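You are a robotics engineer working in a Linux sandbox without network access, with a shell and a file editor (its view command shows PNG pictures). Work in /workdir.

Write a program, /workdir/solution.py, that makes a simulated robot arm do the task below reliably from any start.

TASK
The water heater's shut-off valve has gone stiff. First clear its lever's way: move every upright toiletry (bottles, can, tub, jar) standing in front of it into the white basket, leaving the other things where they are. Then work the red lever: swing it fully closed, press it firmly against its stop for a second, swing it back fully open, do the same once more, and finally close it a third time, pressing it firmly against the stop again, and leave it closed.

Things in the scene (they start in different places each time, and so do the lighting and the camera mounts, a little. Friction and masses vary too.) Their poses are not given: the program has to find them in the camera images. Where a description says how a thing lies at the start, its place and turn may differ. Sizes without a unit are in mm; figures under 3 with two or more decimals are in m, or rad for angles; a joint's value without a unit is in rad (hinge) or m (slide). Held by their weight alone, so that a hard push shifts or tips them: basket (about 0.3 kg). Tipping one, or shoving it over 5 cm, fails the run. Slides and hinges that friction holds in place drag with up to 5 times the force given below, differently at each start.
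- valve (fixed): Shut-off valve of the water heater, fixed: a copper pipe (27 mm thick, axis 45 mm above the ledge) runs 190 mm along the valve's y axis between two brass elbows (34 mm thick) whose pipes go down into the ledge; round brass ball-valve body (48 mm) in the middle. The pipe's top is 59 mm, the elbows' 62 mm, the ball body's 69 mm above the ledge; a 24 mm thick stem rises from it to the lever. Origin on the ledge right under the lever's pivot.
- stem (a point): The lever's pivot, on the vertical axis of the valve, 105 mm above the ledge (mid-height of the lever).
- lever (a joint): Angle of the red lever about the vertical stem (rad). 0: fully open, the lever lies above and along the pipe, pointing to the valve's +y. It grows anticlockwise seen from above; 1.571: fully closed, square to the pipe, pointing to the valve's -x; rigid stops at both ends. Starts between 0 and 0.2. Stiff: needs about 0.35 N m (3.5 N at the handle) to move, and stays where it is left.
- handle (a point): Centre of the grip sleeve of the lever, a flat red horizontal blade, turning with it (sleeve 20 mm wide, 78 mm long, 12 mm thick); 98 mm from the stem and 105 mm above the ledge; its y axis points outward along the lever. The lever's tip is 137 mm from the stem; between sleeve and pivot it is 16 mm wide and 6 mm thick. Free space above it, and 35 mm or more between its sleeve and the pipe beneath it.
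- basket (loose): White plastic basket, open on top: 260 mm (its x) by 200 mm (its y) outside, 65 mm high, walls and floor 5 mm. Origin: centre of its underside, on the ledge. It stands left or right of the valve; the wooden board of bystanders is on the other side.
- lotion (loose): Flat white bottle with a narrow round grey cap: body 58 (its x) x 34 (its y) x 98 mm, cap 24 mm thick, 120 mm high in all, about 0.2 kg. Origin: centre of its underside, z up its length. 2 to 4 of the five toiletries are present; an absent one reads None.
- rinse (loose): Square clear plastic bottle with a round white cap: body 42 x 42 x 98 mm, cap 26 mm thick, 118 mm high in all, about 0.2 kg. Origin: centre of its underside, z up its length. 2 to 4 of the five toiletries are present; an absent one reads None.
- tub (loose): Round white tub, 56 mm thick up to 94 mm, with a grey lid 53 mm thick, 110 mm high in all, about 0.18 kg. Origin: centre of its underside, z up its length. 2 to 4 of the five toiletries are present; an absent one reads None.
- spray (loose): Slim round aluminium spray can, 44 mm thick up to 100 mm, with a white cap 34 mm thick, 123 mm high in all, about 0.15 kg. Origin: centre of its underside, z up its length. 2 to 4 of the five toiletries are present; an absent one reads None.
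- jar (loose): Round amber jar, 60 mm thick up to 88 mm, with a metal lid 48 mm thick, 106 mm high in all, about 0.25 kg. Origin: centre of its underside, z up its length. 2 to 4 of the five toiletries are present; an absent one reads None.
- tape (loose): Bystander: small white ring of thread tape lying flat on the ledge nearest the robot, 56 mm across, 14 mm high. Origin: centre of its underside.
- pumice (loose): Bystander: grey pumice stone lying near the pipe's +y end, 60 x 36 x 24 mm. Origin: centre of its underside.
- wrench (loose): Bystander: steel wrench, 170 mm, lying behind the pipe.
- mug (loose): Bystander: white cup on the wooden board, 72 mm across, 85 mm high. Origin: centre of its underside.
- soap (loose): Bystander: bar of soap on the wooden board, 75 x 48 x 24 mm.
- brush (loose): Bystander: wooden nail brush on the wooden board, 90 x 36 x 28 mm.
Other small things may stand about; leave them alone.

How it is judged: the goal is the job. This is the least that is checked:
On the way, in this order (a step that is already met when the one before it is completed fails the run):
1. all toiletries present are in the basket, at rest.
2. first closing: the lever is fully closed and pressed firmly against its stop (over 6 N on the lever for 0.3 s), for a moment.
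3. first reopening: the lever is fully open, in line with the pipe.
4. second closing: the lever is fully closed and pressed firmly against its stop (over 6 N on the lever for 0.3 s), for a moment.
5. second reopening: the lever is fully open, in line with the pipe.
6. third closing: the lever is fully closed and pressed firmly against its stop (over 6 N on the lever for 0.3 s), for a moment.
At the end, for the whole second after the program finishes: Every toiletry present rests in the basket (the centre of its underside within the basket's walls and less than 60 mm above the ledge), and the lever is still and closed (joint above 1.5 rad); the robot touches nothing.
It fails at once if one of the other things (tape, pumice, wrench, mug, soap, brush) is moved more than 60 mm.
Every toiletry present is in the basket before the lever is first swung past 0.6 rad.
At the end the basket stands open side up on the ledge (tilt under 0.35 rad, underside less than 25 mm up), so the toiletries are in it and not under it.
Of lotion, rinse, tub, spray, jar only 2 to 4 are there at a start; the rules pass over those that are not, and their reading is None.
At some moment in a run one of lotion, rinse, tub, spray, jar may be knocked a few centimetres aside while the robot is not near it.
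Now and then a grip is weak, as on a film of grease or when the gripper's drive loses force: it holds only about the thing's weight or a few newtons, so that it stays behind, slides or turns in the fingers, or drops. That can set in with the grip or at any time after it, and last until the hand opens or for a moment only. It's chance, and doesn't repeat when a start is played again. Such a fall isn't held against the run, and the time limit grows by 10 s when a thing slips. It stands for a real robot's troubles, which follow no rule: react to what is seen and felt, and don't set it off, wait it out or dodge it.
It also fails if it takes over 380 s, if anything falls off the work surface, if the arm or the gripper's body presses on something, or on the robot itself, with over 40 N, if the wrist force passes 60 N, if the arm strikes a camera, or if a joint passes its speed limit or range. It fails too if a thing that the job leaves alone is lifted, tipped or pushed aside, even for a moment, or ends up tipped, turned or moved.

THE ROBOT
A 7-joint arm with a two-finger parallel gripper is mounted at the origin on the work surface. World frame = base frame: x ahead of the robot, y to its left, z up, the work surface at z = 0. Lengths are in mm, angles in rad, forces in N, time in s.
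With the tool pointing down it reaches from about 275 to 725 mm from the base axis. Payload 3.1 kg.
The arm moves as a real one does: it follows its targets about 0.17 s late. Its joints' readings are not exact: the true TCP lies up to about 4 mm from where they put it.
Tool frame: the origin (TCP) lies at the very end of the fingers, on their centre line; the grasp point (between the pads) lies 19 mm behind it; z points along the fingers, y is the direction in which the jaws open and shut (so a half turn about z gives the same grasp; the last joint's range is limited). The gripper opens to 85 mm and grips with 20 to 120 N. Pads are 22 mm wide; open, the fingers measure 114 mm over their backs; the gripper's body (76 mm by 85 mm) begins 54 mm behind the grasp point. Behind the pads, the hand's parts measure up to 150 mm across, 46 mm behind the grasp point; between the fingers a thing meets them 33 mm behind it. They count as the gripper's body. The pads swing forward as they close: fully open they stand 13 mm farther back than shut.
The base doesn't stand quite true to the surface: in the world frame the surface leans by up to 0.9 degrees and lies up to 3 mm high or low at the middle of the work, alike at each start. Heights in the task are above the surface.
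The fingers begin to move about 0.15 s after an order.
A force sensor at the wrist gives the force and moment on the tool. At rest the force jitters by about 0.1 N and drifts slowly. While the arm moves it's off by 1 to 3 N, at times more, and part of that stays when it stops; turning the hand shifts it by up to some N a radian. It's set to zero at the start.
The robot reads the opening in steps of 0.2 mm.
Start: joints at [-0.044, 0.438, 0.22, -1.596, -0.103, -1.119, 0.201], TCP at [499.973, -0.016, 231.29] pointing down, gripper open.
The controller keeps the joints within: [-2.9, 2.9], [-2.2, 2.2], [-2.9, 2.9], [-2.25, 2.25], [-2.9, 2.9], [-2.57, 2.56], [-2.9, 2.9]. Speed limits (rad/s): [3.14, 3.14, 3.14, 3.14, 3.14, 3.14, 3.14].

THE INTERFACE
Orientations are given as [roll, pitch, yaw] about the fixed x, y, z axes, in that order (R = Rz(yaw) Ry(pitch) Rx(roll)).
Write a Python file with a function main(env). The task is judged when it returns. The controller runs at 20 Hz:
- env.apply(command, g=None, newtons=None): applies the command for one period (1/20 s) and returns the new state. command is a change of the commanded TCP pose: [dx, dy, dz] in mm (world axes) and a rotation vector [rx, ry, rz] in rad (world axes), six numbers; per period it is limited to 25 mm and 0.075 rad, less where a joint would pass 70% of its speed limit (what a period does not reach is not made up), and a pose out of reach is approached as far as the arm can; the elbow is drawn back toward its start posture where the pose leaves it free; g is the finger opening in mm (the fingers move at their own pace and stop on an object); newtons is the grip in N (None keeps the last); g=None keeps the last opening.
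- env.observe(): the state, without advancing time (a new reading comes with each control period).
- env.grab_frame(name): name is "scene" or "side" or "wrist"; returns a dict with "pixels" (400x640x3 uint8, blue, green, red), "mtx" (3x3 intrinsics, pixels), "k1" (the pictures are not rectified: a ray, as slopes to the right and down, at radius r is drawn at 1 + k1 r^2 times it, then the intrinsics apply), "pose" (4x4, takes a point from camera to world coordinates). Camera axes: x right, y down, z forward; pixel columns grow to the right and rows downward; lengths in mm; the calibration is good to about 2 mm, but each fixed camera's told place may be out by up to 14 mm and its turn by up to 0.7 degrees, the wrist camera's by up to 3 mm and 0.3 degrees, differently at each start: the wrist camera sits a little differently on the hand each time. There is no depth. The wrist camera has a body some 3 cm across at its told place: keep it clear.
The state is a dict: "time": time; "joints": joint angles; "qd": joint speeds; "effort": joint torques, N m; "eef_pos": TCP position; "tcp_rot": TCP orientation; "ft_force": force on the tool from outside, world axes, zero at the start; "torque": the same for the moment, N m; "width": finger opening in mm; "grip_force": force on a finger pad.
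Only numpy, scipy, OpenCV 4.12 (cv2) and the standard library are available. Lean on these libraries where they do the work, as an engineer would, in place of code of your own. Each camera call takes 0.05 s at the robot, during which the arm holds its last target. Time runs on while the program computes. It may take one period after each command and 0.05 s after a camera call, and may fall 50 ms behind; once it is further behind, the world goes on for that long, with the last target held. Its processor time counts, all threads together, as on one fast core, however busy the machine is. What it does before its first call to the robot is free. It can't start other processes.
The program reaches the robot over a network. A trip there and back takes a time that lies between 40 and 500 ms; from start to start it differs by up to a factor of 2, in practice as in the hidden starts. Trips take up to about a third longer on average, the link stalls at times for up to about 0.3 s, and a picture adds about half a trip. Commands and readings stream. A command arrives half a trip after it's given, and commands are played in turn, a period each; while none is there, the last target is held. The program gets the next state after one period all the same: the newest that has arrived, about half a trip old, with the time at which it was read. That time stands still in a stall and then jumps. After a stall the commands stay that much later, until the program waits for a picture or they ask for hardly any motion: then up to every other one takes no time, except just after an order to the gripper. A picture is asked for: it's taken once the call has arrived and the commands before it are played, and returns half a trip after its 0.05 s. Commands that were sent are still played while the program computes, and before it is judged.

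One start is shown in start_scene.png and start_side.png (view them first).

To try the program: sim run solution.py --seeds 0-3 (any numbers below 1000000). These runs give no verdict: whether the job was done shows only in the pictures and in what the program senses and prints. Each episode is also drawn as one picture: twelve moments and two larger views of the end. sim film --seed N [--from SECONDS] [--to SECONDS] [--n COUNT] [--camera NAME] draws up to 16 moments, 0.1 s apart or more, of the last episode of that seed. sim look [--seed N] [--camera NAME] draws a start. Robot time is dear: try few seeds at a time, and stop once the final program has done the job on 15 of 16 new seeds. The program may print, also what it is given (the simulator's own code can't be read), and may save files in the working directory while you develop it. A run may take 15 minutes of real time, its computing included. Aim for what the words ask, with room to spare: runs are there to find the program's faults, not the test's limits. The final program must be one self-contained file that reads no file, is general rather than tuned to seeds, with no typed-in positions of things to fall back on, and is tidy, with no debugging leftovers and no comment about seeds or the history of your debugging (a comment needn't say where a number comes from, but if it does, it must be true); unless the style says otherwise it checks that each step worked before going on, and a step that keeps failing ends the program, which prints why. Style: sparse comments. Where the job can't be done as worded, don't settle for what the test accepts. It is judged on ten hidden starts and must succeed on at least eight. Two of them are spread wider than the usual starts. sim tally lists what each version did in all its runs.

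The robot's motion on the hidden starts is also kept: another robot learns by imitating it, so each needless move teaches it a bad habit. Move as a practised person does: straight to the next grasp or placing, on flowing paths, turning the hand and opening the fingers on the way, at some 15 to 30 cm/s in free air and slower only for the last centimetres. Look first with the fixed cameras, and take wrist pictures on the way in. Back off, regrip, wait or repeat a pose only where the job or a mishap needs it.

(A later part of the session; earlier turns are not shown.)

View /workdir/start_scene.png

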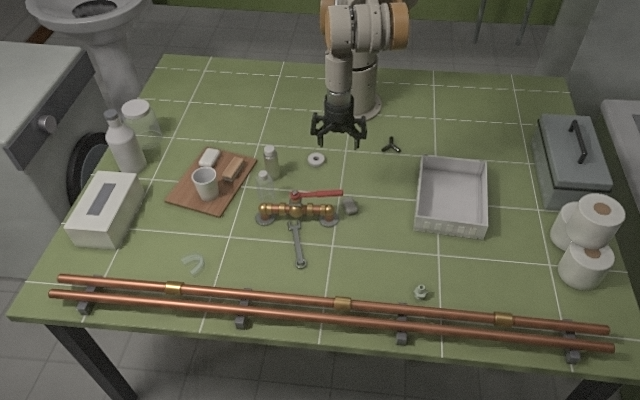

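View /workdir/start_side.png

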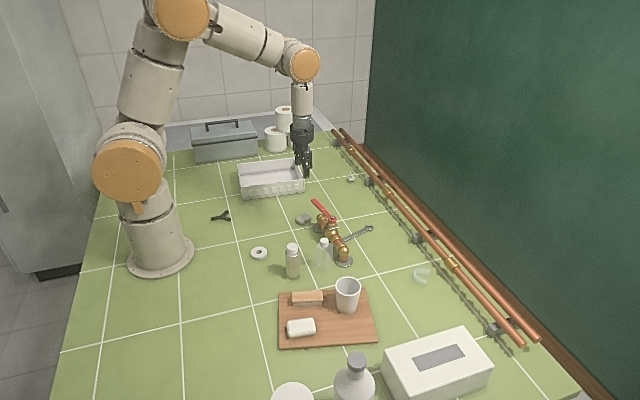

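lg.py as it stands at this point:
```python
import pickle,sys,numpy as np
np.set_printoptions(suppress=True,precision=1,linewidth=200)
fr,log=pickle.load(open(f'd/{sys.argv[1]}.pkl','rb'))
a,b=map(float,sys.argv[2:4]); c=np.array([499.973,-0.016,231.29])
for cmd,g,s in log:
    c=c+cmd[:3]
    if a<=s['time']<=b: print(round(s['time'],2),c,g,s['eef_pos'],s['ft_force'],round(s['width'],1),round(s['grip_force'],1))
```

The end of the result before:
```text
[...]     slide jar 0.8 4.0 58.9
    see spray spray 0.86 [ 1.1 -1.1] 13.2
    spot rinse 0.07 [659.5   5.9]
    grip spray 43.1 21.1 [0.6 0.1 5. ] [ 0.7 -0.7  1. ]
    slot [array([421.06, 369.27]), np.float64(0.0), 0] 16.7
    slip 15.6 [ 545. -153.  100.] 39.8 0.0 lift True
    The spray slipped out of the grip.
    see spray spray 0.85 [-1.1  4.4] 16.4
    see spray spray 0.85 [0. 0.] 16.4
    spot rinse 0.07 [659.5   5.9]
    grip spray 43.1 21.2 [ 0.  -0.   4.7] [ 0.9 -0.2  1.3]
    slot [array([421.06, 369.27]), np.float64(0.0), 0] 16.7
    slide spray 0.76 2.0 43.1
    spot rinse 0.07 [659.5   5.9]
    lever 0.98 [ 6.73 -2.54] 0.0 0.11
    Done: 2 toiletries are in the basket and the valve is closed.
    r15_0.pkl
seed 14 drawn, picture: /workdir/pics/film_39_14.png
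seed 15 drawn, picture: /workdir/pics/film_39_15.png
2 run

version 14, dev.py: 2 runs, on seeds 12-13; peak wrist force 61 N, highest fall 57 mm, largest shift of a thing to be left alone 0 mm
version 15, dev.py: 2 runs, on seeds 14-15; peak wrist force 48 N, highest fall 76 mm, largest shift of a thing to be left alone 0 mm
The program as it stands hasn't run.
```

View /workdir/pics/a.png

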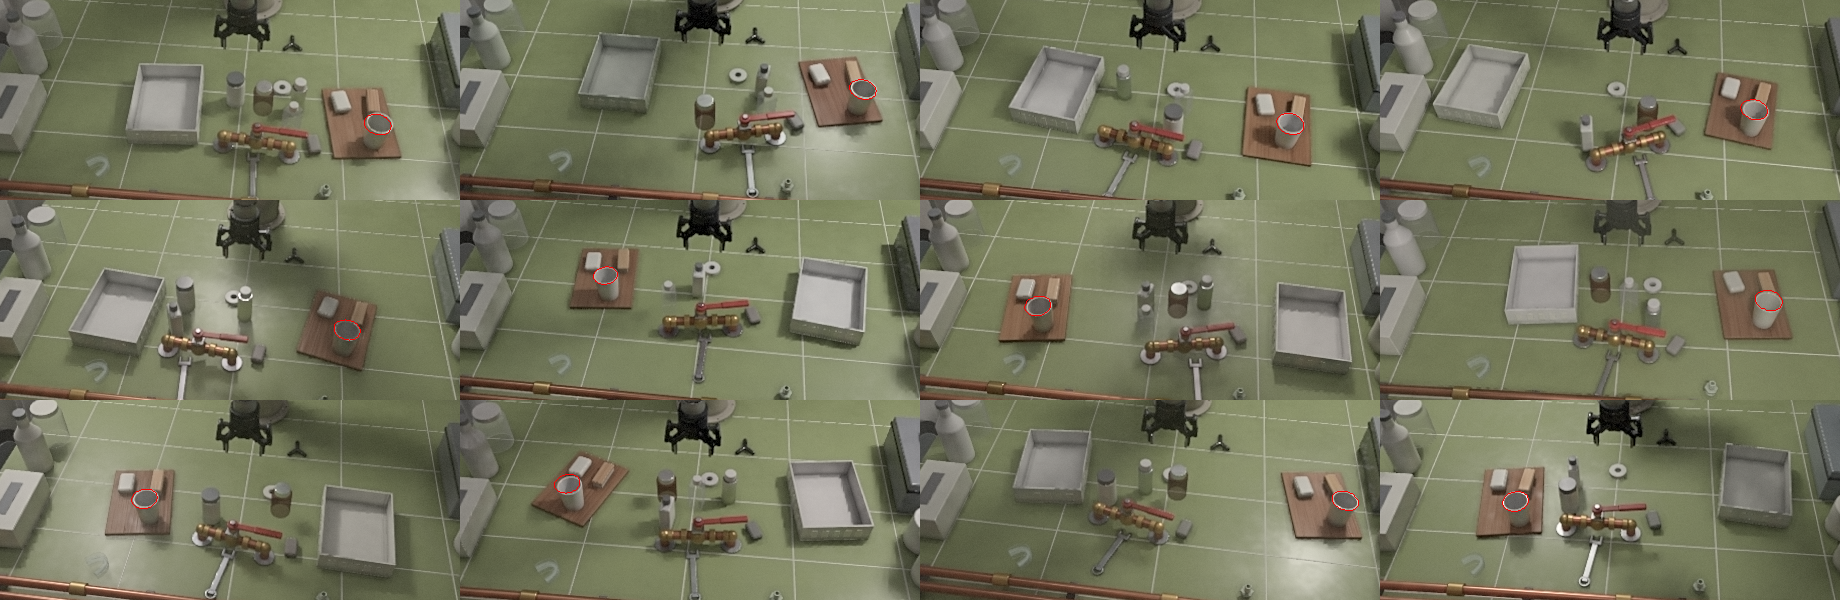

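```bash
cd /workdir; python3 lg.py r13_0 4.2 6; python3 lg.py r12_0 8.3 9.2; cat > pk.py <<'E'
import pickle,sys,numpy as np
np.set_printoptions(suppress=True,precision=1)
for r in sys.argv[1:]:
    fr,log=pickle.load(open(f'd/{r}.pkl','rb')); T=np.array([l[2]['time'] for l in log]); F=np.array([l[2]['ft_force'] for l in log]); n=np.linalg.norm(F,axis=1)
    lev=next((i for i,l in enumerate(log) if l[1]==24),len(log))
    i=n[:lev].argmax(); o=f'{r} pick {n[i]:.0f} at {T[i]:.1f}'
    if lev<len(log): i=lev+n[lev:].argmax(); o+=f' lever {n[i]:.0f} at {T[i]:.1f} {F[i]}'
    print(o)
E
python3 pk.py r15_0 r14_0 r12_0; cat o.txt | grep -e closed -e open
```

```text
4.22 [543.6 -65.7  68. ] None [544.2 -65.8  68.9] [-0.1  0.1 -0.2] 72.9 0.0
4.27 [543.6 -65.7  68. ] None [544.3 -65.8  68.8] [ 0.1 -0.2  0.1] 66.2 0.0
4.32 [543.6 -65.7  68. ] None [544.4 -65.8  68.9] [-1.2  0.6 24.6] 59.2 20.2
4.37 [543.6 -65.7  68. ] None [544.6 -65.8  69.1] [-0.8  0.6  5.9] 59.2 22.8
4.42 [543.6 -65.7  68.9] None [544.7 -65.8  69.1] [0.1 0.4 4.8] 59.2 22.7
4.47 [543.6 -65.7  71.4] None [544.7 -65.7  69.1] [-0.5  0.4  6.8] 59.2 22.8
4.52 [543.6 -65.7  75.7] None [544.7 -65.7  69. ] [ 0.4 -0.6  2.7] 59.2 22.5
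4.57 [543.6 -65.7  81.7] None [544.6 -65.8  68.9] [ 0.7 -0.1  2.5] 59.2 22.5
4.62 [543.6 -65.7  89.3] None [544.1 -65.7  68.6] [ 0.2 -0.6  0.7] 59.6 7.4
4.67 [543.6 -65.7  89.3] None [543.8 -65.6  68.3] [ 0.3 -0.2  0.1] 59.6 5.7
4.72 [543.6 -65.7  89.3] None [543.8 -65.6  68.4] [-0.2 -0.3 -0.4] 59.6 5.7
4.77 [543.6 -65.7  89.3] None [543.5 -65.6  68.4] [ 1.4  0.  -0.8] 59.6 5.7
4.82 [543.6 -65.7  89.3] None [540.8 -66.1  69.7] [-0.3 -0.1 -1.9] 59.6 5.3
4.87 [543.6 -65.7  89.3] None [538.6 -66.9  74. ] [-1.5  0.1 -1.6] 59.6 4.1
4.92 [543.6 -65.7  89.3] None [539.8 -66.6  79.9] [-0.8 -1.2  0.4] 59.6 2.0
4.97 [543.6 -65.7  89.3] None [542.3 -65.4  84.6] [ 0.  -0.   1.1] 55.9 0.0
5.02 [543.6 -65.7  89.3] None [543.8 -64.6  87.3] [ 0.3 -0.6  0.8] 48.5 0.1
5.07 [543.6 -65.7  88.5] None [543.9 -64.3  88.3] [ 0.1 -0.6 -0.8] 47.5 11.0
5.12 [543.6 -65.7  86.1] None [543.4 -64.1  88.3] [0.3 0.2 0. ] 47.8 5.9
5.17 [543.6 -65.7  82.3] None [543.1 -64.4  88.3] [0.7 0.4 0.6] 47.8 5.9
5.22 [543.6 -65.7  79.1] None [542.9 -64.7  88.3] [0.2 0.3 0.3] 47.8 5.6
5.27 [543.6 -65.7  77.4] None [542.9 -65.1  88.3] [-0.1  0.4 -0.5] 47.8 5.6
5.32 [543.6 -65.7  75.9] 59.765 [543.  -65.3  88.4] [ 0.1  0.1 -0.4] 47.8 5.5
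5.37 [543.6 -65.7  74.5] None [543.  -65.5  88.4] [ 0.1 -0.1 -0.5] 47.8 5.5
5.42 [543.6 -65.7  73.1] None [543.1 -65.5  88.4] [-1.3 -0.2  0.3] 47.8 5.6
5.47 [543.6 -65.7  71.6] None [545.1 -65.3  87.9] [-0.6  0.8  1.2] 47.8 5.7
5.52 [543.6 -65.7  70.2] None [546.8 -64.7  85.8] [ 0.8 -0.5  1.5] 47.8 5.7
5.57 [543.6 -65.7  68.8] 0.0 [548.7 -64.8  84.4] [5.7 0.  7.9] 51.0 3.0
5.62 [543.6 -65.7  68.8] 75.18199999999999 [549.  -65.1  83. ] [-1.6 -0.8 30.3] 55.9 14.9
5.67 [543.6 -65.7  68.8] None [549.5 -65.2  81.5] [-2.6  2.1 42.6] 59.6 22.1
8.33 [484.7 -98.4 106.5] None [485.3 -98.5 103.9] [-0.1 -0.1  0.9] 24.9 20.2
8.38 [484.7 -98.4 110.9] None [485.2 -98.5 103.6] [ 0.1 -0.6  2.1] 24.9 20.6
8.43 [484.7 -98.4 117. ] None [485.2 -98.5 103.5] [-0.2 -0.1  2.2] 24.9 20.6
8.47 [484.7 -98.4 124.8] None [485.2 -98.5 103.5] [-0.2 -0.4  2.1] 24.9 20.7
8.53 [484.7 -98.4 133.8] None [485.2 -98.5 103.5] [ 0.  -0.1  1.7] 24.9 20.7
8.58 [484.7 -98.4 142.8] None [485.1 -98.5 103.5] [ 1.4 -0.8  0.5] 24.9 20.6
8.63 [484.7 -98.5 151.7] None [482.2 -98.4 104.2] [ 0.6  0.2 -2.5] 24.9 20.3
8.68 [484.7 -99.3 160.7] None [479.2 -98.8 106.7] [-2.3  0.2 -3.7] 24.9 18.3
8.73 [ 484.6 -101.4  169.4] None [479.3 -99.2 114.4] [-0.7 -0.1 -1.6] 24.9 8.7
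8.78 [ 484.6 -101.4  169.4] None [481.2 -98.3 122.9] [-0.2 -0.1  0. ] 19.3 0.0
8.82 [ 484.6 -101.4  169.4] None [482.4 -97.6 130.3] [ 0.9  0.6 -0.1] 12.6 0.0
8.88 [ 484.6 -101.4  169.4] 40.931 [482.9 -97.6 140.6] [ 0.2 -0.8  0.5] 3.3 0.0
8.93 [ 484.6 -101.4  169.4] None [483.  -98.  149.3] [-0.6 -0.9  0.5] 0.0 0.0
8.98 [ 484.6 -101.4  169.4] None [483.7 -99.2 157.5] [ 0.2 -0.1  1.2] 0.0 0.0
9.03 [ 484.6 -101.4  169.4] None [ 484.5 -100.   162.4] [ 0.7 -0.7  1.5] 0.0 0.0
9.07 [ 484.6 -101.4  169.4] None [ 484.8 -100.3  165.5] [0.6 0.3 1. ] 0.0 0.0
9.13 [ 484.4 -101.3  170.3] 48.0 [ 484.3 -100.4  166.9] [ 0.2 -0.4  0. ] 0.5 0.0
9.18 [ 483.8 -101.   172.8] None [ 483.7 -100.5  167.2] [ 0.1 -0.4  0.2] 7.2 0.0
r15_0 pick 7 at 15.1 lever 49 at 33.9 [-37.1   3.3  32.3]
r14_0 pick 10 at 4.5 lever 30 at 53.7 [ -1.1  20.3 -21.4]
r12_0 pick 10 at 42.8 lever 39 at 73.5 [-26.2  -7.6  28.3]
    closed drag 4.4 n 27 F 18.4 |F| 26.9 at 0.009 cmd 0.065 w 24.0 t 43.8
    open drag 5.2 n 10 F 12.4 |F| 18.2 at -0.022 cmd -0.058 w 24.0 t 46.0
    closed drag 4.1 n 26 F 18.5 |F| 27.5 at 0.009 cmd 0.065 w 24.0 t 49.1
    open drag 4.4 n 8 F 10.5 |F| 15.1 at -0.021 cmd -0.060 w 24.0 t 51.2
    closed drag 4.5 n 26 F 18.8 |F| 27.8 at 0.010 cmd 0.066 w 24.0 t 54.3
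    Done: 4 toiletries are in the basket and the valve is closed.
    closed drag 9.8 n 33 F 23.2 |F| 29.3 at 0.029 cmd 0.090 w 24.0 t 31.6
    open drag 9.2 n 7 F 27.0 |F| 34.1 at 0.047 cmd -0.026 w 24.0 t 33.7
    closed drag 10.1 n 27 F 24.3 |F| 31.9 at 0.029 cmd 0.093 w 24.0 t 36.8
    open drag 9.1 n 7 F 25.2 |F| 31.6 at 0.047 cmd -0.022 w 24.0 t 38.9
    closed drag 10.7 n 27 F 24.7 |F| 32.4 at 0.029 cmd 0.095 w 24.0 t 42.0
    Done: 2 toiletries are in the basket and the valve is closed.
```

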